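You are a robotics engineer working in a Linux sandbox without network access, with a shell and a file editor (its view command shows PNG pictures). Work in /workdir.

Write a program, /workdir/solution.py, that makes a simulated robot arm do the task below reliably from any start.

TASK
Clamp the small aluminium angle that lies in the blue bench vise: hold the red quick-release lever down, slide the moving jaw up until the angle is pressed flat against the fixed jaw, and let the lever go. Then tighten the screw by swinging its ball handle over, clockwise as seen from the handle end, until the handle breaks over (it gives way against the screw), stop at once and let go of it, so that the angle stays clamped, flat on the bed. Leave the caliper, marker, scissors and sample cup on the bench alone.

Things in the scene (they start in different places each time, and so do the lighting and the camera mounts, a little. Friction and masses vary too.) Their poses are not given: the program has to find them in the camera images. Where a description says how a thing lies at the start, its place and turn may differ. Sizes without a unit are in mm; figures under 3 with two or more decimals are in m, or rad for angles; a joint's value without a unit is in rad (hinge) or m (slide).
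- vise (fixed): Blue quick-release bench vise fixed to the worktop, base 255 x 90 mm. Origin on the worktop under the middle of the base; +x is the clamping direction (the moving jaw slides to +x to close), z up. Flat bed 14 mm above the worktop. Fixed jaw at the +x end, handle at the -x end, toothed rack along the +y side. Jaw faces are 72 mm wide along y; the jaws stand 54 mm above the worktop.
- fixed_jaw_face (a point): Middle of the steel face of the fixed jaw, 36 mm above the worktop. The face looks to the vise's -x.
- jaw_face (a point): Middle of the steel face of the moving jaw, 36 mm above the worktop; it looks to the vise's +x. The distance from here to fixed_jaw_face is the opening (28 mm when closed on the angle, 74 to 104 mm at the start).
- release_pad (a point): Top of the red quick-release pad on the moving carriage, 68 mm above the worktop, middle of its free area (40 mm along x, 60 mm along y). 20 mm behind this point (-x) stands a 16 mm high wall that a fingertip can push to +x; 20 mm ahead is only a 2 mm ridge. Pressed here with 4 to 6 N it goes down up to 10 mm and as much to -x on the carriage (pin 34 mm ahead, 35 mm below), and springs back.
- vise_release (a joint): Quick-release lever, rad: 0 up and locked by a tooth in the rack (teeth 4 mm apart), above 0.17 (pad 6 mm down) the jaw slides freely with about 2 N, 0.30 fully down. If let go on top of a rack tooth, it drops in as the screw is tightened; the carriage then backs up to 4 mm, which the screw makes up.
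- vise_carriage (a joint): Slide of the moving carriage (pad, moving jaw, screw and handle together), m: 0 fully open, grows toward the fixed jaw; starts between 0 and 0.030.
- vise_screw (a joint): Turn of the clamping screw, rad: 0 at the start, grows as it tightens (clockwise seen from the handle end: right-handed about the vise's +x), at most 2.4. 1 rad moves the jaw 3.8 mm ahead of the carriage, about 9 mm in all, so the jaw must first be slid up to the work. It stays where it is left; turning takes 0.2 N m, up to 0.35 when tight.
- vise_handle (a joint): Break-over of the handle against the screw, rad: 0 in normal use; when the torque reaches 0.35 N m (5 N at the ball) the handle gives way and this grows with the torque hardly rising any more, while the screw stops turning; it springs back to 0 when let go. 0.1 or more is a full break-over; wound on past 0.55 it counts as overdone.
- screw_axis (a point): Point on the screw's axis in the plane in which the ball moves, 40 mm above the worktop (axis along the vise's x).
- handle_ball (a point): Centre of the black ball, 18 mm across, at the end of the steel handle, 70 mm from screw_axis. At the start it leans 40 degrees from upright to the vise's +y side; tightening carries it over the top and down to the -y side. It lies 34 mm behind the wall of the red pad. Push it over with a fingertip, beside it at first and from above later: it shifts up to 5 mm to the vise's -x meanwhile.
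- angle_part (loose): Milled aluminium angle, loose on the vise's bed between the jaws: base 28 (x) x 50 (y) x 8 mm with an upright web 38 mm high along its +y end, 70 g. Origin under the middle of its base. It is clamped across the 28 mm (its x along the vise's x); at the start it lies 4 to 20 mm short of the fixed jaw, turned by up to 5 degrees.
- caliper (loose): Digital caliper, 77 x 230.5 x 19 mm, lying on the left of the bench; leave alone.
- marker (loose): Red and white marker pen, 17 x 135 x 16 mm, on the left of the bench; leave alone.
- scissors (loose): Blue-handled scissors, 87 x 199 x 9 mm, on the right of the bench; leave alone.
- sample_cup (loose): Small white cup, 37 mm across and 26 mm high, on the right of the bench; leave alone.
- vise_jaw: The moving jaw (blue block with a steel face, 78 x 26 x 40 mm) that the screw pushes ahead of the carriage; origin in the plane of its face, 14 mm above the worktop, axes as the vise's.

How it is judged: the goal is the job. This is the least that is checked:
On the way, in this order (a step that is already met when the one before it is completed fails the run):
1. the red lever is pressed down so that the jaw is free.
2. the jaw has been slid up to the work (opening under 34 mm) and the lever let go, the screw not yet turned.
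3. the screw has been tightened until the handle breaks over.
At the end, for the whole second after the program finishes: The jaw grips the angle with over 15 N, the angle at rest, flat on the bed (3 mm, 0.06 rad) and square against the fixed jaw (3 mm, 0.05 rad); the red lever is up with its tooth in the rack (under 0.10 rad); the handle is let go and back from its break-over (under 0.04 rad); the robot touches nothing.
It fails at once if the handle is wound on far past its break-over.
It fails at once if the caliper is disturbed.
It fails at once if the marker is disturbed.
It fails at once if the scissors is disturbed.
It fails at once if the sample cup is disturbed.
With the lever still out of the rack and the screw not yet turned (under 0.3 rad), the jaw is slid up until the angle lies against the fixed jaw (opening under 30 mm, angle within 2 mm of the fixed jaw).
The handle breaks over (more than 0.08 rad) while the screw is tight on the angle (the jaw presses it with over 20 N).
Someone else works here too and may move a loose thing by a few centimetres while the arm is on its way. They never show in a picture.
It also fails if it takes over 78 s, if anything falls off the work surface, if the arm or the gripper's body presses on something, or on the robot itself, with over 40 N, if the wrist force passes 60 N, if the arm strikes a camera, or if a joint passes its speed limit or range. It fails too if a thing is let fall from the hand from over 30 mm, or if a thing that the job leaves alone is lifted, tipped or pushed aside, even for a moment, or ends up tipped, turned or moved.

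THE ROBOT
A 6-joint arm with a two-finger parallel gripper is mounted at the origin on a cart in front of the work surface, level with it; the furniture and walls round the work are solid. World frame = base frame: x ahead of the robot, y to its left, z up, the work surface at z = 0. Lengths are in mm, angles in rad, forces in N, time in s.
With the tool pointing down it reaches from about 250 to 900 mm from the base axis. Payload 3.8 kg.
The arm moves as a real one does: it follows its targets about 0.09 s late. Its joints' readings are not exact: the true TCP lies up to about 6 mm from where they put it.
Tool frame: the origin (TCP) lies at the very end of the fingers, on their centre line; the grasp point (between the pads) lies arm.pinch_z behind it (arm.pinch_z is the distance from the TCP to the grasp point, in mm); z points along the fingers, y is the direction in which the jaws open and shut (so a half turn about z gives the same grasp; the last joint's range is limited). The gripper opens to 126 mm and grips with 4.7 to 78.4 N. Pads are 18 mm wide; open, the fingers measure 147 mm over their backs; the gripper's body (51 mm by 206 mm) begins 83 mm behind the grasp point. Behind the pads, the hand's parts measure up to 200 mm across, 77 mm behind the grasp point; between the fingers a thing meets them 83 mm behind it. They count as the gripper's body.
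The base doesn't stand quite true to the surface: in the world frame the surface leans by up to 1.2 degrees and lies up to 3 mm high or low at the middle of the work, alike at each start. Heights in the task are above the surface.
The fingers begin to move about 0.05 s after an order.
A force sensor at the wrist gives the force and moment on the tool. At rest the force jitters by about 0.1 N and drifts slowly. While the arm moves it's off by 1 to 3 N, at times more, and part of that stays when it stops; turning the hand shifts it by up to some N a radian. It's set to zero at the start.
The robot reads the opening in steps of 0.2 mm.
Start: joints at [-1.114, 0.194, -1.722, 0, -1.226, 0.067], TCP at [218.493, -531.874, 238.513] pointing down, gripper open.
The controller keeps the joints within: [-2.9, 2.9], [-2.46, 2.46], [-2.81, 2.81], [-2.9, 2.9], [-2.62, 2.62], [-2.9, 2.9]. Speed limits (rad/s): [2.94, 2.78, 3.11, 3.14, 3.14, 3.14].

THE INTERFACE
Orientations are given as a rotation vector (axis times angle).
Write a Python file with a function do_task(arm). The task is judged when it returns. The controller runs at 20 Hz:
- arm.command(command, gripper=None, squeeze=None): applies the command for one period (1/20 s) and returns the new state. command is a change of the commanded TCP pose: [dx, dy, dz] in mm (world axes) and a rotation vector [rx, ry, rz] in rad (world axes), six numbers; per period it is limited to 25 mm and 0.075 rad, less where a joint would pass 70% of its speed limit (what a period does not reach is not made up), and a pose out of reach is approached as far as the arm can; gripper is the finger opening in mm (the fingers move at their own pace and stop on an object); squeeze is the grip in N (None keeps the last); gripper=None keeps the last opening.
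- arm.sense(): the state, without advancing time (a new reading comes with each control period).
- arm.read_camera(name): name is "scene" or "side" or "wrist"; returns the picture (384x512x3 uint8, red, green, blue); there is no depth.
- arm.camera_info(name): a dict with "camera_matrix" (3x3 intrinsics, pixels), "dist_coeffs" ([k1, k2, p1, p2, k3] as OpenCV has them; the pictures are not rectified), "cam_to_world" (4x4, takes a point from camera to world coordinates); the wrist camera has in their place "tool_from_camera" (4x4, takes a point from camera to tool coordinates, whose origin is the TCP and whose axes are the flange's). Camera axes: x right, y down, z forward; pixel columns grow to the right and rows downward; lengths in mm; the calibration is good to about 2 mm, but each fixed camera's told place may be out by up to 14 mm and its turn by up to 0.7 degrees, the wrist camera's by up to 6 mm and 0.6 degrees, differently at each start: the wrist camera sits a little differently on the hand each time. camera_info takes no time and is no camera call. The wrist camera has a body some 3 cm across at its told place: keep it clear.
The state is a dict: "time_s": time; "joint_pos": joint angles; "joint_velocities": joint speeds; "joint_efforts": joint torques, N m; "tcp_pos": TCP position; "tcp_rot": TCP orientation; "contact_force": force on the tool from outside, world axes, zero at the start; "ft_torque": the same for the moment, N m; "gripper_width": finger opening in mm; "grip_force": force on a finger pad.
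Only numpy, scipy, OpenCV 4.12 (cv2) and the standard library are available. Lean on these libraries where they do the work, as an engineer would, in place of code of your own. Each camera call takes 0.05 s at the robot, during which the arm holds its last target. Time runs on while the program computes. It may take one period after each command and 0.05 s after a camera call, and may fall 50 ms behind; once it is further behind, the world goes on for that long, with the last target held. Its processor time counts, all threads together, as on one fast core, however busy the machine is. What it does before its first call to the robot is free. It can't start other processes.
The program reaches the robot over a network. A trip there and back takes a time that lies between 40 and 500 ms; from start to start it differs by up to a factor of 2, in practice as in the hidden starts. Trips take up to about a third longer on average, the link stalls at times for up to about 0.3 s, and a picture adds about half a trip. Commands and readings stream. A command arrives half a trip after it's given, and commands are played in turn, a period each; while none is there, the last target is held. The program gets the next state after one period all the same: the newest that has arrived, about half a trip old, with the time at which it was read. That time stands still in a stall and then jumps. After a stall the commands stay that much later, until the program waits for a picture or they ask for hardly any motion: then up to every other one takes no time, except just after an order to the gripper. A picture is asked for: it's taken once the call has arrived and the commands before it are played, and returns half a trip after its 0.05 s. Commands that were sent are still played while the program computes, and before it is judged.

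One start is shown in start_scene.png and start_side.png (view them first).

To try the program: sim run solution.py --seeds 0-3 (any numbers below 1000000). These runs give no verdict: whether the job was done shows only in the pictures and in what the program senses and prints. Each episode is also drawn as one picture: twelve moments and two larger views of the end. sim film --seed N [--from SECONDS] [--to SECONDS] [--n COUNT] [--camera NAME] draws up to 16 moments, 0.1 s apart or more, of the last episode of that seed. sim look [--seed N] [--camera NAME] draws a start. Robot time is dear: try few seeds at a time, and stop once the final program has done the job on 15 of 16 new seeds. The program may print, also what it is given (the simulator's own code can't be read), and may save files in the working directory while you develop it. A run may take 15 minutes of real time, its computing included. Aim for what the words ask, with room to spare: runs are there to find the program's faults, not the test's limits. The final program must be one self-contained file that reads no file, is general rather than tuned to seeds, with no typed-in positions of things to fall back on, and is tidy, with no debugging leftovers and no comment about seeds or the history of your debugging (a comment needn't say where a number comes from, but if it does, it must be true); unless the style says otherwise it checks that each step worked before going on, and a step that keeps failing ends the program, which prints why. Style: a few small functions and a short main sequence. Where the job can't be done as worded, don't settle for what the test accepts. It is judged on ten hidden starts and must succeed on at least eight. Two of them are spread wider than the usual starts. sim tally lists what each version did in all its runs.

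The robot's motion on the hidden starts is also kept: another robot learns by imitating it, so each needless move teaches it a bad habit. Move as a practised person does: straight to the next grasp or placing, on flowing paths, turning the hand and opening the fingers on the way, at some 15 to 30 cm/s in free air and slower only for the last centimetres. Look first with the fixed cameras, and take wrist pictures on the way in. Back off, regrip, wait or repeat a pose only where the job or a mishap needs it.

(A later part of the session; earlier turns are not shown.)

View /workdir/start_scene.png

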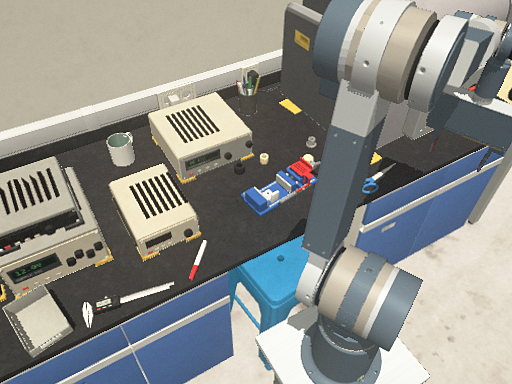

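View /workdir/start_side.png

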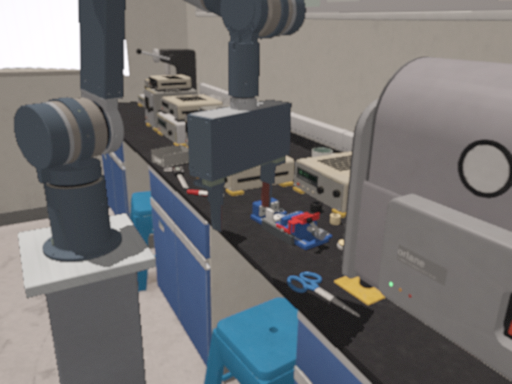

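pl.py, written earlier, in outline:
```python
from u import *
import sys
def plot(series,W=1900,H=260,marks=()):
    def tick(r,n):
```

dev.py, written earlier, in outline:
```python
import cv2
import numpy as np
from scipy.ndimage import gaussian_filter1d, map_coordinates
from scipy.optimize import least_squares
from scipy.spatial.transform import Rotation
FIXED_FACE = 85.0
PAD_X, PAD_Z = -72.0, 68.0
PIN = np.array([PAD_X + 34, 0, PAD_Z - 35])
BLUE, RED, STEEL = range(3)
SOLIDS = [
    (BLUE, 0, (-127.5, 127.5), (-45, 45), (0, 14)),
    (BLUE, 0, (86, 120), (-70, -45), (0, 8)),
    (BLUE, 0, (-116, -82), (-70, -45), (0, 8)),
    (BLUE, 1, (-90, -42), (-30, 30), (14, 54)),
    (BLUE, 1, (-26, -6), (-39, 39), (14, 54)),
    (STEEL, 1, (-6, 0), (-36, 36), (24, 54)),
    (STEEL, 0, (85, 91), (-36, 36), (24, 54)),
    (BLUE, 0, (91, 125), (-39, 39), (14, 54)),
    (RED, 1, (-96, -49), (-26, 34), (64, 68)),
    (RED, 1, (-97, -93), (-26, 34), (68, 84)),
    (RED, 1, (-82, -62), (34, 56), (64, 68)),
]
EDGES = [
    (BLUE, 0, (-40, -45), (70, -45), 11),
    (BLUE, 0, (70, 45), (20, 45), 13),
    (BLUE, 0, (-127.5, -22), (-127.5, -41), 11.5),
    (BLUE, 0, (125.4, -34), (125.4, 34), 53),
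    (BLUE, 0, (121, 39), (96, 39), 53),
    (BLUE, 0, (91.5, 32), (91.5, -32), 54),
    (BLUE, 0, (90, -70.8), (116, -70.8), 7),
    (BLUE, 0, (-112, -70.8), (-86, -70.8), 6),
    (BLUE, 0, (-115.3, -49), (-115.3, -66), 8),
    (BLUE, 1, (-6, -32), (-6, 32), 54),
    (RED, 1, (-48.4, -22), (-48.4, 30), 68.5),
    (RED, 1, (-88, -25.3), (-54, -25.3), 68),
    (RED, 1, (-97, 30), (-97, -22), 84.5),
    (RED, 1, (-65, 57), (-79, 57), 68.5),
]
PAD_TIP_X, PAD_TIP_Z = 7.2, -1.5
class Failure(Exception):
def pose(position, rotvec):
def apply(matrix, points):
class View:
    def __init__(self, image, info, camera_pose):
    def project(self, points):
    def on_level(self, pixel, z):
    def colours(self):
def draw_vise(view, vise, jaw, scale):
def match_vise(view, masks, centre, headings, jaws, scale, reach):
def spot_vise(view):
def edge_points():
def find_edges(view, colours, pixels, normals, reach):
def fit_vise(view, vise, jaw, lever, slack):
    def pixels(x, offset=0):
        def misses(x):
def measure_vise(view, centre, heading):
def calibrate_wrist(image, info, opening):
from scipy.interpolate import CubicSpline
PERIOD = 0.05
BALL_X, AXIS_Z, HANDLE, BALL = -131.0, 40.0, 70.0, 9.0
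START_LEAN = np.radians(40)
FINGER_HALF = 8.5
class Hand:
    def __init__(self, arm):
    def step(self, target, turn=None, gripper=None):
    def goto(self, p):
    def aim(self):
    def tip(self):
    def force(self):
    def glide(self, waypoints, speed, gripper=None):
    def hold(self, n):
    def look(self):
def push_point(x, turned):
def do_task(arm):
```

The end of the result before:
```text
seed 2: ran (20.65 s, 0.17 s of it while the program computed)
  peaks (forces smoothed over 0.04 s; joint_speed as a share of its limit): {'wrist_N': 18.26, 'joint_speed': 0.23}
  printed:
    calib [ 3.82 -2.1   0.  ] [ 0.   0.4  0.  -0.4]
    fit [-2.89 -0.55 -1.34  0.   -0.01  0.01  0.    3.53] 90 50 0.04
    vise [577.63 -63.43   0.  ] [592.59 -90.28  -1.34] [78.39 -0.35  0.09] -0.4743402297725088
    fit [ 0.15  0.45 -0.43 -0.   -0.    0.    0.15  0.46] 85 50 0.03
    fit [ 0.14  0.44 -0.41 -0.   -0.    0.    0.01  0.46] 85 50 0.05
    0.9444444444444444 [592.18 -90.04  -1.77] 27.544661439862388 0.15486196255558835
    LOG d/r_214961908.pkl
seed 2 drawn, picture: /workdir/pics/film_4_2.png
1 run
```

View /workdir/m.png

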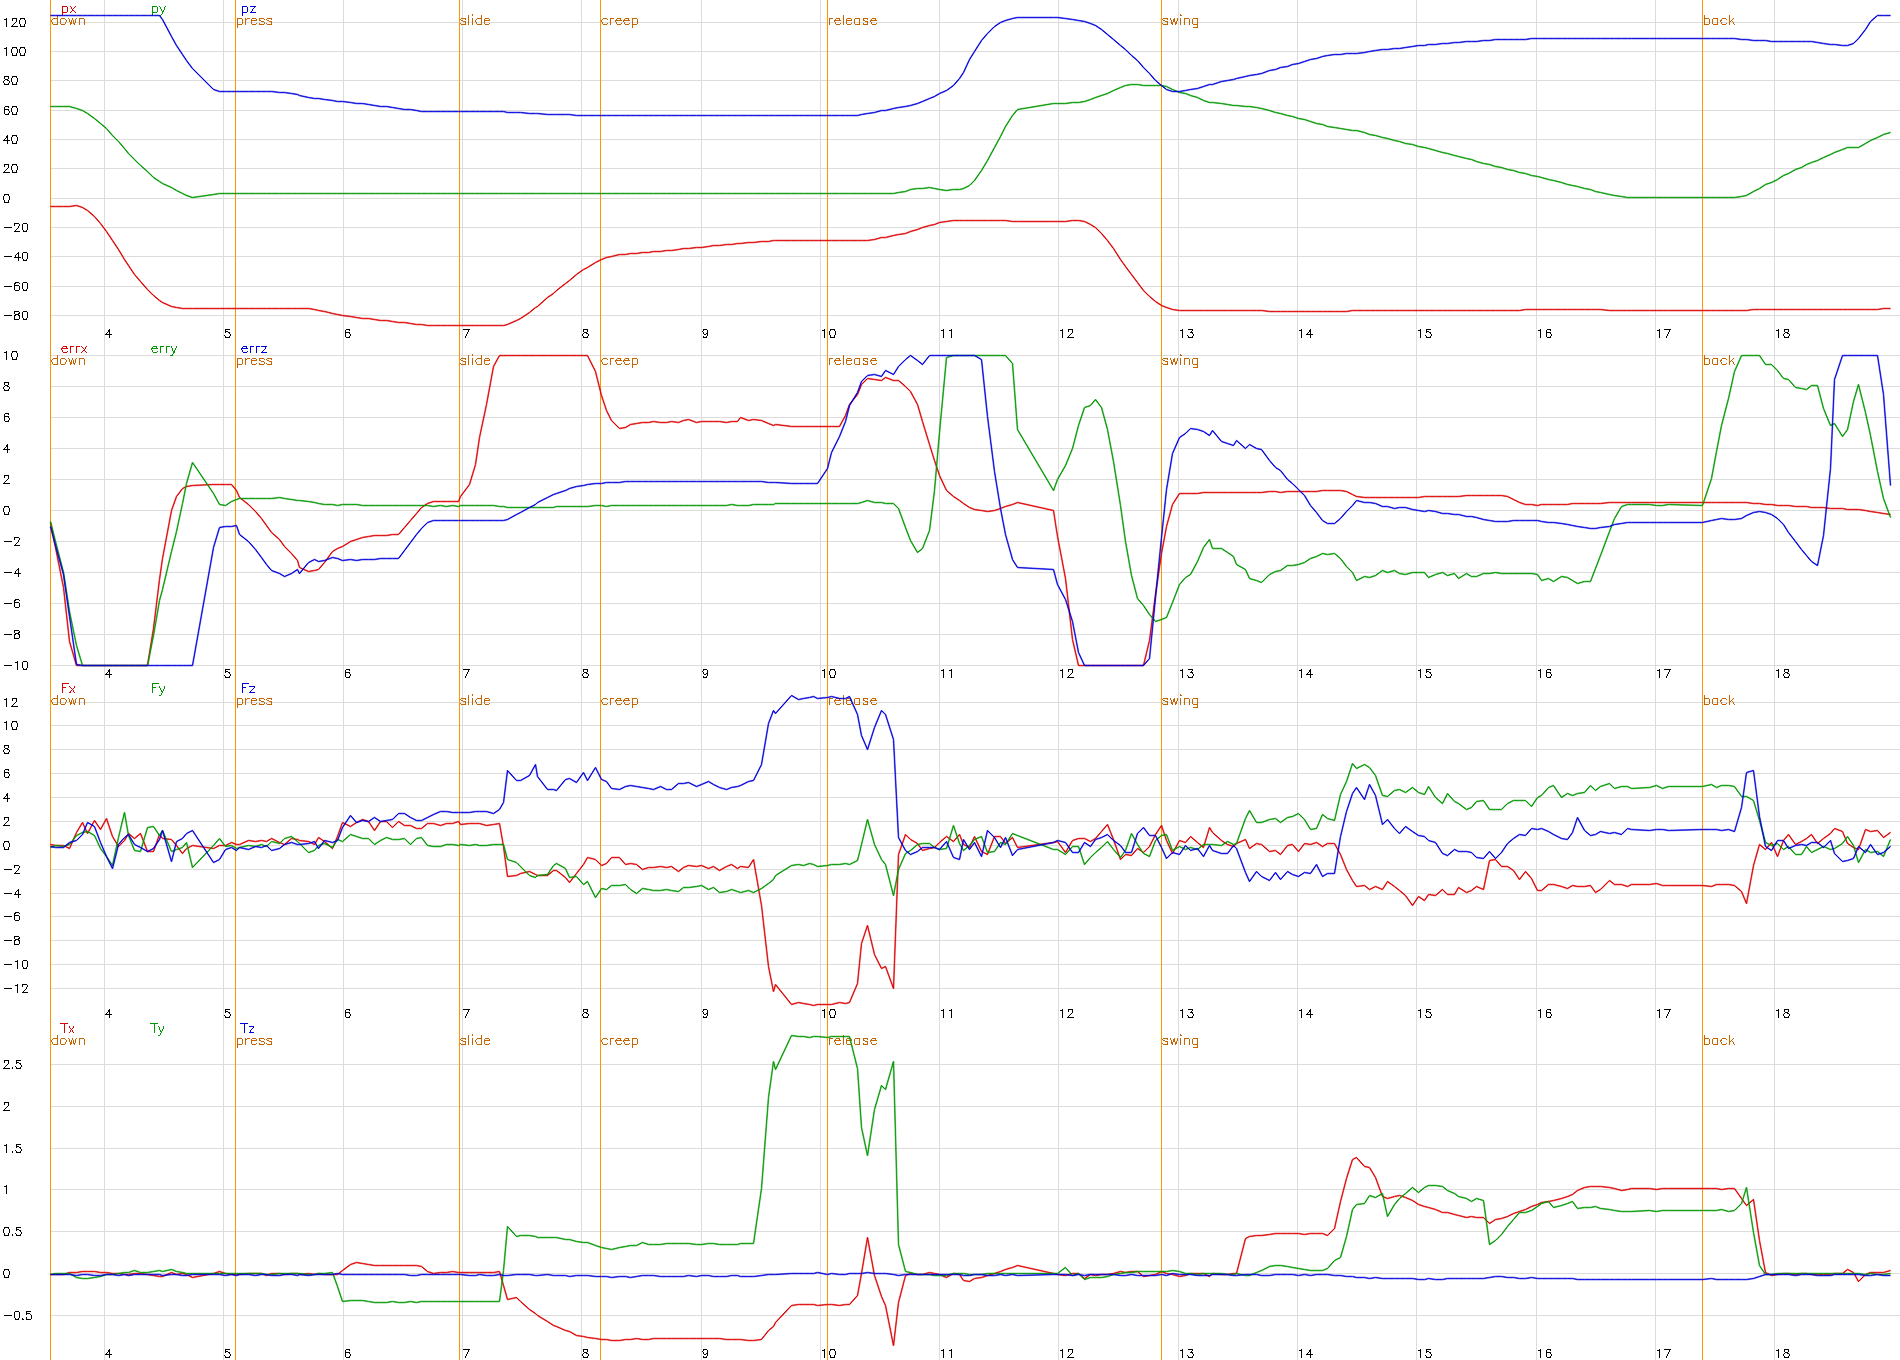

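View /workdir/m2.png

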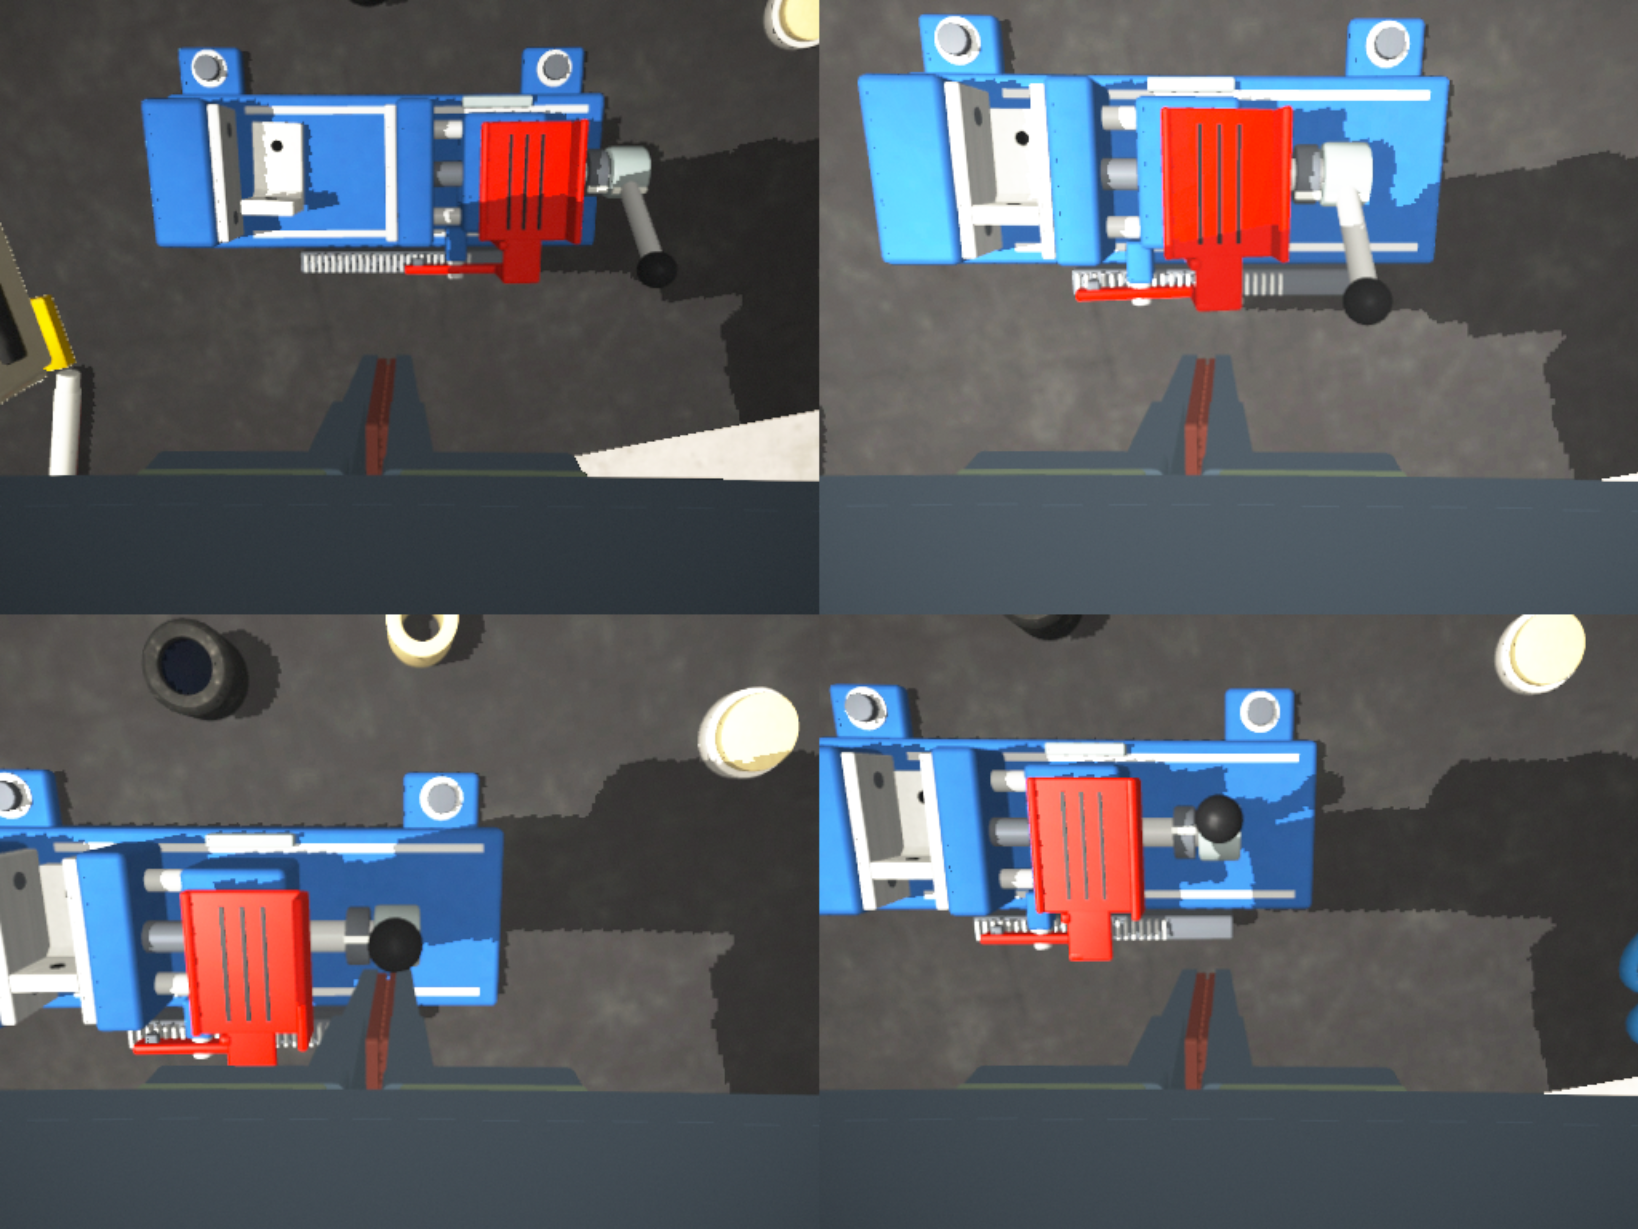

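```bash
cd /workdir; cat > sw.py <<'E'
from pl import *
from dev import push_point,START_LEAN
L,d=load(sys.argv[1])
M={m[0]:m for m in L['M']}; i0=M['swing'][1]
A=np.arange(-.4,2.2,.002); PP=np.array([push_point(0,a)[1:] for a in A])
np.set_printoptions(precision=2)
F0=(M['swing'][3]-L['M'][0][3])@L['M'][0][2][:3,:3]
for k in range(i0,len(d['t'])):
    p=d['p'][k]; j=np.argmin(np.linalg.norm(PP-p[1:],axis=1)); th=START_LEAN-A[j]; F=d['F'][k]-F0; T=d['T'][k]
    fy=(T[0]+.0085*F[2])/.218
    print('%.2f a=%.3f'%(d['t'][k],A[j]),p,p[1:]-PP[j],F,T,'Ft %.2f %.2f'%(F[1]*np.cos(th)-F[2]*np.sin(th),fy*np.cos(th)-F[2]*np.sin(th)))
E
python3 sw.py d/r_214961908.pkl
```

```text
12.86 a=-0.182 [-72.8   77.06  77.01] [5.6 3.8] [1.23 1.13 0.01] [ 0.04  0.03 -0.01] Ft 0.71 0.09
12.90 a=-0.198 [-74.53  76.19  74.8 ] [4.03 2.63] [-0.01  1.16 -0.83] [ 0.01  0.04 -0.01] Ft 1.38 0.67
12.95 a=-0.202 [-75.94  74.52  73.44] [2.18 1.53] [-1.14 -0.19 -0.33] [-0.01  0.04  0.  ] Ft 0.14 0.23
13.01 a=-0.190 [-76.61  72.65  73.34] [0.83 0.64] [-0.06  0.14 -0.55] [-0.02  0.03 -0.01] Ft 0.52 0.35
13.06 a=-0.174 [-76.64  71.45  73.98] [0.35 0.26] [-0.18 -0.08  0.22] [-0.02  0.01 -0.01] Ft -0.22 -0.22
13.10 a=-0.162 [-76.64  70.54  74.52] [-0.02  0.03] [ 0.31  0.12 -0.16] [ 0.01  0.   -0.01] Ft 0.20 0.14
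13.16 a=-0.140 [-76.67  68.93  75.47] [-0.61 -0.4 ] [-0.21 -0.1  -0.06] [ 0.01  0.   -0.02] Ft -0.02 0.07
13.21 a=-0.116 [-76.7   67.24  76.47] [-1.16 -0.88] [-0.6   0.36 -0.66] [ 0.    0.01 -0.02] Ft 0.73 0.48
13.26 a=-0.094 [-76.7   65.95  77.57] [-1.38 -1.11] [1.02 0.33 0.24] [-0.03  0.01 -0.01] Ft 0.07 -0.25
13.28 a=-0.086 [-76.7   65.73  78.1 ] [-1.21 -1.06] [ 0.6   0.33 -0.2 ] [ 0.    0.01 -0.  ] Ft 0.38 0.15
13.36 a=-0.064 [-76.7   64.97  79.65] [-0.86 -0.82] [-0.08  0.25 -0.45] [-0.    0.   -0.01] Ft 0.49 0.29
13.41 a=-0.050 [-76.72  64.41  80.63] [-0.71 -0.66] [-0.37  0.56 -0.42] [ 0.   -0.   -0.01] Ft 0.70 0.28
13.46 a=-0.036 [-76.7   63.84  81.56] [-0.55 -0.54] [-0.58  0.33  0.23] [ 0.   -0.   -0.02] Ft 0.09 -0.14
13.48 a=-0.028 [-76.71  63.52  82.04] [-0.46 -0.51] [-0.32  0.45 -0.04] [ 0.    0.   -0.01] Ft 0.37 0.04
13.56 a=-0.012 [-76.7   62.98  83.32] [-0.15 -0.13] [ 0.03  2.49 -2.02] [ 0.43 -0.02 -0.01] Ft 3.20 2.76
13.59 a=-0.004 [-76.71  62.76  83.87] [ 0.05 -0.03] [-0.74  3.17 -2.81] [ 0.45 -0.02 -0.01] Ft 4.23 3.32
13.65 a=0.012 [-76.71  62.    84.89] [0.15 0.1 ] [-0.31  2.21 -1.96] [0.46 0.02 0.  ] Ft 2.95 2.82
13.69 a=0.026 [-76.72  61.26  85.72] [0.18 0.18] [-0.38  2.19 -2.37] [ 0.47  0.04 -0.01] Ft 3.19 3.08
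13.76 a=0.052 [-76.74  59.9   87.15] [0.25 0.23] [-0.99  2.46 -2.75] [ 0.47  0.09 -0.01] Ft 3.62 3.31
13.81 a=0.072 [-76.75  58.79  88.28] [0.26 0.32] [-0.89  2.5  -2.05] [ 0.49  0.1  -0.  ] Ft 3.23 2.95
13.85 a=0.090 [-76.73  57.87  89.23] [0.37 0.35] [-1.25  2.19 -2.64] [ 0.48  0.11 -0.  ] Ft 3.30 3.25
13.91 a=0.112 [-76.76  56.62  90.5 ] [0.4  0.53] [-0.45  2.64 -1.96] [ 0.49  0.09 -0.  ] Ft 3.28 2.88
13.95 a=0.128 [-76.76  55.74  91.41] [0.45 0.66] [-0.36  2.69 -2.17] [ 0.48  0.08 -0.01] Ft 3.43 2.96
14.00 a=0.148 [-76.78  54.71  92.48] [0.61 0.78] [-0.93  2.93 -2.36] [ 0.48  0.07 -0.02] Ft 3.73 3.04
14.05 a=0.166 [-76.77  53.69  93.54] [0.68 1.  ] [-0.29  2.46 -2.07] [ 0.47  0.05 -0.01] Ft 3.16 2.86
14.11 a=0.190 [-76.79  52.48  94.8 ] [0.92 1.18] [-0.36  1.57 -2.1 ] [ 0.48  0.05 -0.01] Ft 2.39 2.89
14.16 a=0.208 [-76.8   51.41  95.88] [0.96 1.47] [-0.23  1.65 -1.41] [ 0.48  0.04 -0.  ] Ft 2.12 2.57
14.21 a=0.228 [-76.82  50.32  97.  ] [1.11 1.74] [-0.51  2.88 -2.36] [ 0.49  0.04 -0.01] Ft 3.64 2.97
14.25 a=0.244 [-76.81  49.42  97.8 ] [1.21 1.87] [-0.31  2.49 -2.14] [ 0.47  0.07 -0.  ] Ft 3.17 2.78
14.31 a=0.260 [-76.84  48.35  98.43] [1.16 1.85] [-0.34  2.35 -2.1 ] [ 0.54  0.16 -0.02] Ft 3.02 3.07
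14.36 a=0.268 [-76.86  47.74  98.63] [1.05 1.74] [-1.21  4.51  0.94] [ 0.87  0.19 -0.02] Ft 3.71 3.26
14.41 a=0.274 [-76.76  47.29  98.75] [0.98 1.62] [-2.47  5.62  3.09] [ 1.14  0.45 -0.02] Ft 3.85 3.62
14.46 a=0.282 [-76.58  46.72  98.92] [0.93 1.48] [-3.41  7.12  4.6 ] [ 1.36  0.77 -0.03] Ft 4.65 4.03
14.49 a=0.288 [-76.48  46.24  99.11] [0.83 1.44] [-3.89  6.68  5.08] [ 1.39  0.84 -0.04] Ft 4.10 4.00
14.56 a=0.306 [-76.4   45.    99.73] [0.75 1.38] [-3.83  7.03  4.1 ] [ 1.29  0.84 -0.04] Ft 4.93 4.05
14.60 a=0.320 [-76.39  44.08 100.22] [0.74 1.36] [-4.11  6.81  5.3 ] [ 1.27  0.94 -0.05] Ft 4.37 3.64
14.65 a=0.336 [-76.39  42.95 100.8 ] [0.65 1.36] [-3.87  6.08  4.45] [ 1.15  0.92 -0.04] Ft 4.11 3.53
14.71 a=0.356 [-76.4   41.63 101.45] [0.64 1.33] [-4.12  4.46  2.02] [ 0.93  0.96 -0.05] Ft 3.53 3.41
14.75 a=0.370 [-76.37  40.7  101.88] [0.64 1.29] [-3.49  4.32  2.4 ] [ 0.9   0.69 -0.05] Ft 3.32 3.23
14.81 a=0.386 [-76.37  39.57 102.44] [0.58 1.33] [-3.88  4.91  1.67] [ 0.93  0.83 -0.05] Ft 4.16 3.59
14.85 a=0.398 [-76.37  38.78 102.8 ] [0.59 1.31] [-4.2   4.93  1.25] [ 0.93  0.9  -0.05] Ft 4.34 3.77
14.90 a=0.412 [-76.37  37.82 103.25] [0.56 1.33] [-4.66  4.7   1.81] [ 0.92  0.97 -0.05] Ft 4.00 3.59
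14.96 a=0.430 [-76.38  36.64 103.77] [0.59 1.32] [-5.46  5.15  1.43] [ 0.88  1.04 -0.05] Ft 4.58 3.57
15.01 a=0.444 [-76.39  35.59 104.19] [0.49 1.35] [-4.73  4.67  1.06] [ 0.83  0.97 -0.06] Ft 4.25 3.47
15.06 a=0.460 [-76.42  34.58 104.59] [0.57 1.31] [-5.09  4.56  0.99] [ 0.81  1.03 -0.06] Ft 4.19 3.41
15.09 a=0.470 [-76.42  33.89 104.86] [0.56 1.31] [-4.58  5.23  0.62] [ 0.8   1.06 -0.06] Ft 4.95 3.45
15.15 a=0.486 [-76.43  32.67 105.31] [0.44 1.35] [-4.68  4.26  0.46] [ 0.77  1.05 -0.06] Ft 4.07 3.36
15.21 a=0.504 [-76.45  31.49 105.71] [0.48 1.31] [-4.16  3.81 -0.49] [ 0.74  1.04 -0.06] Ft 3.83 3.40
15.25 a=0.516 [-76.46  30.63 106.01] [0.45 1.33] [-4.54  4.65 -0.65] [ 0.73  1.   -0.05] Ft 4.69 3.41
15.31 a=0.532 [-76.47  29.45 106.38] [0.37 1.35] [-4.6   3.94 -0.1 ] [ 0.71  0.96 -0.05] Ft 3.90 3.22
15.34 a=0.542 [-76.47  28.74 106.61] [0.35 1.35] [-4.01  3.79 -0.25] [ 0.71  0.93 -0.05] Ft 3.79 3.22
15.41 a=0.562 [-76.5   27.37 107.02] [0.37 1.35] [-4.42  3.31 -0.32] [ 0.68  0.91 -0.05] Ft 3.33 3.13
15.45 a=0.574 [-76.5   26.51 107.25] [0.34 1.35] [-4.2   3.43 -0.36] [ 0.68  0.87 -0.05] Ft 3.45 3.14
15.50 a=0.588 [-76.51  25.48 107.52] [0.29 1.36] [-3.94  3.97 -0.75] [ 0.68  0.9  -0.05] Ft 4.03 3.15
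15.56 a=0.606 [-76.53  24.26 107.84] [0.32 1.37] [-4.17  4.   -0.9 ] [ 0.67  0.88 -0.05] Ft 4.06 3.12
15.61 a=0.622 [-76.49  23.2  108.09] [0.37 1.36] [-1.7   3.3  -0.25] [ 0.61  0.35 -0.04] Ft 3.31 2.79
15.66 a=0.636 [-76.52  22.1  108.34] [0.25 1.39] [-1.66  3.3  -0.85] [ 0.65  0.4  -0.03] Ft 3.35 3.02
15.71 a=0.650 [-76.53  21.07 108.48] [0.2  1.34] [-2.2   3.26 -0.38] [ 0.66  0.47 -0.03] Ft 3.27 3.02
15.76 a=0.666 [-76.48  20.01 108.61] [0.26 1.26] [-2.19  3.8   0.41] [ 0.69  0.57 -0.04] Ft 3.78 3.17
15.81 a=0.680 [-76.25  18.98 108.72] [0.21 1.2 ] [-2.58  4.06  0.77] [ 0.73  0.65 -0.04] Ft 4.05 3.34
15.86 a=0.694 [-76.07  17.93 108.82] [0.14 1.14] [-3.31  4.04  1.15] [ 0.75  0.74 -0.05] Ft 4.03 3.49
15.91 a=0.708 [-75.95  16.91 108.89] [0.1  1.07] [-2.67  3.99  1.06] [ 0.77  0.73 -0.05] Ft 4.00 3.58
15.96 a=0.724 [-75.92  15.86 108.99] [0.17 1.02] [-3.25  3.56  1.68] [ 0.81  0.76 -0.04] Ft 3.60 3.81
16.01 a=0.738 [-75.89  14.87 109.06] [0.16 0.98] [-4.23  4.26  1.55] [ 0.83  0.81 -0.05] Ft 4.32 3.92
16.04 a=0.746 [-75.92  14.18 109.12] [0.03 0.98] [-4.26  4.41  1.67] [ 0.85  0.84 -0.05] Ft 4.48 4.04
16.10 a=0.764 [-75.93  13.02 109.22] [0.13 0.97] [-3.7   5.08  1.43] [ 0.87  0.86 -0.05] Ft 5.16 4.14
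16.14 a=0.776 [-75.93  12.18 109.28] [0.12 0.96] [-3.76  5.27  1.17] [ 0.88  0.79 -0.05] Ft 5.35 4.17
16.21 a=0.794 [-75.95  10.84 109.34] [0.04 0.95] [-3.93  4.27  0.81] [ 0.9   0.82 -0.05] Ft 4.32 4.23
16.26 a=0.808 [-75.95   9.85 109.36] [0.03 0.93] [-4.1   4.66  0.7 ] [ 0.93  0.85 -0.05] Ft 4.70 4.35
16.30 a=0.820 [-75.98   9.01 109.38] [0.02 0.91] [-3.83  4.41  1.33] [ 0.96  0.86 -0.05] Ft 4.54 4.57
16.34 a=0.832 [-75.99   8.18 109.43] [0.02 0.94] [-3.89  4.59  2.52] [ 1.    0.78 -0.06] Ft 4.88 4.96
16.40 a=0.848 [-75.98   7.   109.43] [-0.04  0.94] [-3.88  4.71  1.46] [ 1.04  0.8  -0.06] Ft 4.87 4.98
16.45 a=0.862 [-76.01   6.   109.43] [-0.08  0.95] [-3.8   5.28  1.07] [ 1.05  0.8  -0.06] Ft 5.38 4.95
16.49 a=0.876 [-76.01   5.14 109.4 ] [0.03 0.94] [-4.36  4.9   1.15] [ 1.05  0.81 -0.06] Ft 5.03 4.97
16.53 a=0.888 [-76.02   4.31 109.35] [0.03 0.92] [-4.14  5.21  1.4 ] [ 1.04  0.79 -0.06] Ft 5.38 5.02
16.61 a=0.910 [-76.04   2.77 109.25] [-0.01  0.9 ] [-3.4   5.46  1.21] [ 1.04  0.77 -0.07] Ft 5.59 4.95
16.65 a=0.920 [-76.06   1.96 109.15] [-0.14  0.85] [-3.7   5.04  1.32] [ 1.02  0.76 -0.06] Ft 5.21 4.91
16.71 a=0.932 [-76.06   1.15 109.08] [-0.13  0.86] [-3.77  5.18  1.17] [ 1.    0.74 -0.06] Ft 5.31 4.80
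16.76 a=0.934 [-76.08   1.02 109.04] [-0.12  0.83] [-3.88  5.21  1.6 ] [ 1.01  0.75 -0.06] Ft 5.44 4.94
16.79 a=0.934 [-76.08   1.06 109.04] [-0.08  0.83] [-3.76  5.07  1.53] [ 1.02  0.75 -0.06] Ft 5.29 4.96
16.79 a=0.934 [-76.08   1.06 109.04] [-0.08  0.83] [-3.76  5.07  1.53] [ 1.02  0.75 -0.06] Ft 5.29 4.96
16.79 a=0.934 [-76.08   1.06 109.04] [-0.08  0.83] [-3.76  5.07  1.53] [ 1.02  0.75 -0.06] Ft 5.29 4.96
16.95 a=0.934 [-76.07   1.06 109.03] [-0.08  0.83] [-3.75  5.15  1.44] [ 1.02  0.76 -0.06] Ft 5.35 4.95
17.01 a=0.934 [-76.08   1.06 109.03] [-0.08  0.82] [-3.67  5.25  1.56] [ 1.01  0.75 -0.06] Ft 5.46 4.94
17.06 a=0.934 [-76.07   1.07 109.01] [-0.07  0.81] [-3.84  5.05  1.53] [ 1.03  0.76 -0.06] Ft 5.27 5.00
17.11 a=0.934 [-76.07   1.05 109.04] [-0.09  0.83] [-3.78  5.24  1.45] [ 1.02  0.76 -0.06] Ft 5.43 4.94
17.39 a=0.934 [-76.06   1.07 109.03] [-0.07  0.83] [-3.78  5.19  1.57] [ 1.02  0.76 -0.06] Ft 5.42 4.98
17.47 a=0.934 [-76.07   1.08 109.02] [-0.06  0.82] [-3.94  5.36  1.53] [ 1.02  0.75 -0.06] Ft 5.56 4.96
17.51 a=0.934 [-76.07   1.06 109.03] [-0.08  0.83] [-3.76  5.11  1.54] [ 1.02  0.76 -0.06] Ft 5.33 4.97
17.55 a=0.934 [-76.07   1.07 109.01] [-0.07  0.81] [-3.74  5.3   1.47] [ 1.02  0.77 -0.06] Ft 5.50 4.93
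17.61 a=0.934 [-76.07   1.07 109.03] [-0.07  0.83] [-3.75  5.26  1.56] [ 1.02  0.75 -0.07] Ft 5.48 4.96
17.66 a=0.934 [-76.06   1.06 109.02] [-0.08  0.81] [-3.8   5.18  1.42] [ 1.03  0.76 -0.06] Ft 5.37 4.96
17.72 a=0.930 [-76.07   1.34 108.86] [-0.07  0.63] [-4.35  4.33  3.39] [ 0.91  0.85 -0.07] Ft 4.99 4.95
17.76 a=0.916 [-76.09   2.34 108.52] [-0.03  0.19] [-5.29  4.32  6.31] [ 0.81  1.04 -0.06] Ft 5.58 5.25
17.82 a=0.884 [-76.01   4.59 108.14] [ 0.03 -0.3 ] [-2.15  4.03  6.48] [ 0.89  0.49 -0.05] Ft 5.16 5.47
17.87 a=0.850 [-75.97   6.95 107.88] [ 0.04 -0.61] [-0.42  2.35  2.63] [ 0.4   0.1  -0.03] Ft 2.72 2.31
17.92 a=0.814 [-75.93   9.33 107.64] [-0.08 -0.81] [-0.84  0.48  0.12] [ 0.02 -0.    0.  ] Ft 0.49 0.13
17.97 a=0.790 [-75.9   11.09 107.46] [ 0.01 -0.91] [-0.24  0.29 -0.21] [-0.02  0.   -0.01] Ft 0.27 -0.13
18.02 a=0.758 [-75.88  13.22 107.36] [-0.09 -0.86] [-1.38  0.44  0.65] [-0.01  0.   -0.01] Ft 0.48 0.03
18.07 a=0.726 [-75.86  15.47 107.39] [-0.08 -0.59] [-0.09 -0.05  0.61] [ 0.    0.01 -0.01] Ft -0.03 0.05
18.11 a=0.700 [-75.84  17.27 107.45] [-0.1 -0.3] [ 0.45  0.2  -0.01] [ 0.01  0.01 -0.01] Ft 0.20 0.04
18.17 a=0.668 [-75.8   19.57 107.51] [-0.04  0.13] [-0.4  -0.47  0.18] [ 0.    0.01 -0.01] Ft -0.47 0.01
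18.22 a=0.644 [-75.77  21.36 107.5 ] [0.07 0.44] [-0.11 -0.49  0.32] [ 0.01  0.01 -0.01] Ft -0.51 0.05
18.27 a=0.620 [-75.77  23.11 107.34] [0.15 0.64] [0.11 0.14 0.26] [ 0.    0.01 -0.  ] Ft 0.12 0.00
18.31 a=0.600 [-75.76  24.58 107.09] [0.22 0.72] [ 0.42 -0.31  0.48] [-0.  0. -0.] Ft -0.35 -0.03
18.36 a=0.574 [-75.73  26.32 106.68] [0.15 0.78] [-0.27 -0.04  0.43] [-0.01  0.   -0.02] Ft -0.10 -0.07
18.41 a=0.550 [-75.71  28.1  106.16] [0.27 0.74] [0.09 0.17 0.08] [-0.    0.01 -0.02] Ft 0.16 -0.02
18.47 a=0.520 [-75.69  30.15 105.48] [0.24 0.71] [ 0.51 -0.12  0.65] [-0.01  0.   -0.01] Ft -0.23 -0.12
18.50 a=0.504 [-75.68  31.32 105.08] [0.31 0.68] [ 0.92  0.02 -0.43] [ 0.  0. -0.] Ft 0.11 0.08
18.57 a=0.468 [-75.66  33.76 104.24] [0.29 0.75] [ 0.67  0.43 -1.1 ] [ 0.01  0.01 -0.01] Ft 0.67 0.27
18.61 a=0.454 [-75.63  34.94 104.32] [0.52 1.2 ] [-0.33  1.02 -1.05] [ 0.06  0.01 -0.01] Ft 1.24 0.47
18.66 a=0.464 [-75.64  34.75 106.07] [1.01 2.68] [-0.62  0.25 -0.9 ] [ 0.02  0.01 -0.01] Ft 0.45 0.25
18.70 a=0.476 [-75.62  34.99 109.12] [2.07 5.41] [-0.82 -1.2   0.15] [-0.08  0.   -0.01] Ft -1.20 -0.41
18.76 a=0.472 [-75.54  37.67 115.38] [ 4.47 11.78] [ 0.84 -0.09 -0.33] [-0.   -0.   -0.02] Ft -0.02 0.05
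18.80 a=0.474 [-75.48  39.53 120.92] [ 6.47 17.27] [ 0.69 -0.34  0.31] [ 0.01  0.   -0.01] Ft -0.40 0.01
18.86 a=0.482 [-75.41  41.84 129.17] [ 9.33 25.32] [ 0.79 -0.26 -0.54] [ 0.02 -0.   -0.  ] Ft -0.14 0.18
18.91 a=0.488 [-75.36  43.6  135.64] [11.5  31.63] [ 0.21 -0.64 -0.34] [ 0.03  0.   -0.01] Ft -0.55 0.17
18.97 a=0.496 [-75.29  44.8  141.55] [13.25 37.35] [0.63 0.79 0.16] [ 0.05  0.   -0.01] Ft 0.75 0.18
```

```bash
cd /workdir; cat > t3.py <<'E'
from pl import *
from dev import *
r=[]
for f,ks in (('d/r_214845962.pkl',(2,3)),('d/r_214961908.pkl',(2,3,4,5))):
  L,d=load(f); V=L['M'][0][2]; C=L['M'][0][4]
  for k in ks:
    n,im,info,s,*_=L['I'][k]; v=View(im,info,pose(s['tcp_pos'],s['tcp_rot'])@C)
    if k==2: sh,W,jaw,lev=measure_vise(v,V[:3,3]*[1,1,0],np.arctan2(V[1,0],V[0,0]))
    else: sh,W,jaw,lev=fit_vise(v,V,57,.14 if k==3 else 0,np.array([3,3,2,.003,.003,.01,.2]))
    th=np.radians(40) if k<4 else [0,0,0,0,-.235,-.13][k]
    b=apply(W,[[jaw-131,70*np.sin(th),40+70*np.cos(th)]]); p=v.project(b)[0]; tip=v.project(apply(pose(s['tcp_pos'],s['tcp_rot']),[[8.5,-7,0],[8.5,7,0]]))
    print(k,jaw,lev,W[:3,3]-V[:3,3])
    big=cv2.resize(im[...,::-1],None,fx=5,fy=5,interpolation=cv2.INTER_CUBIC); q=(p*5+2).astype(int)
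    cv2.circle(big,tuple(q),int(5*9*364/np.linalg.norm(b-v.pose[:3,3])),(0,255,0)); cv2.line(big,*[tuple((t*5+2).astype(int)) for t in tip],(0,255,255))
    r.append(big[q[1]-200:q[1]+300,q[0]-250:q[0]+250])
cv2.imwrite('m.png',np.vstack([np.hstack(r[:3]),np.hstack(r[3:])]))
E
python3 t3.py
```

View /workdir/m.png

```text
fit [-1.896 -1.766 -1.254 -0.003 -0.01  -0.     0.     0.873] 90 50 0.19
2 -9.126590517446422 1.9541755814922287e-05 [ 0.006  0.002 -0.051]
fit [ 0.093  1.332  2.089  0.001 -0.     0.003  0.063  1.071] 23 40 0.24
3 58.071224977349296 0.20277115351947386 [-1.32  -0.239  2.086]
fit [ 1.8   -0.011 -1.382  0.001 -0.006  0.     0.    -2.518] 90 50 0.22
2 -0.5181668409291751 7.992364215535003e-05 [ 0.002  0.    -0.045]
fit [ 0.138  0.442 -0.409 -0.    -0.001  0.     0.015  0.464] 85 50 0.05
3 57.4642355899852 0.15475543404836475 [-0.405  0.226 -0.408]
fit [-0.774  0.748 -0.92   0.     0.    -0.002  0.1   -0.05 ] 48 32 0.22
4 56.950256880765316 0.10032890257153415 [-0.889 -0.602 -0.924]
fit [-1.059  0.37  -0.491  0.001 -0.001  0.     0.094  0.492] 69 37 0.27
5 57.492233749947076 0.09363964039107725 [-0.576 -0.96  -0.497]
```

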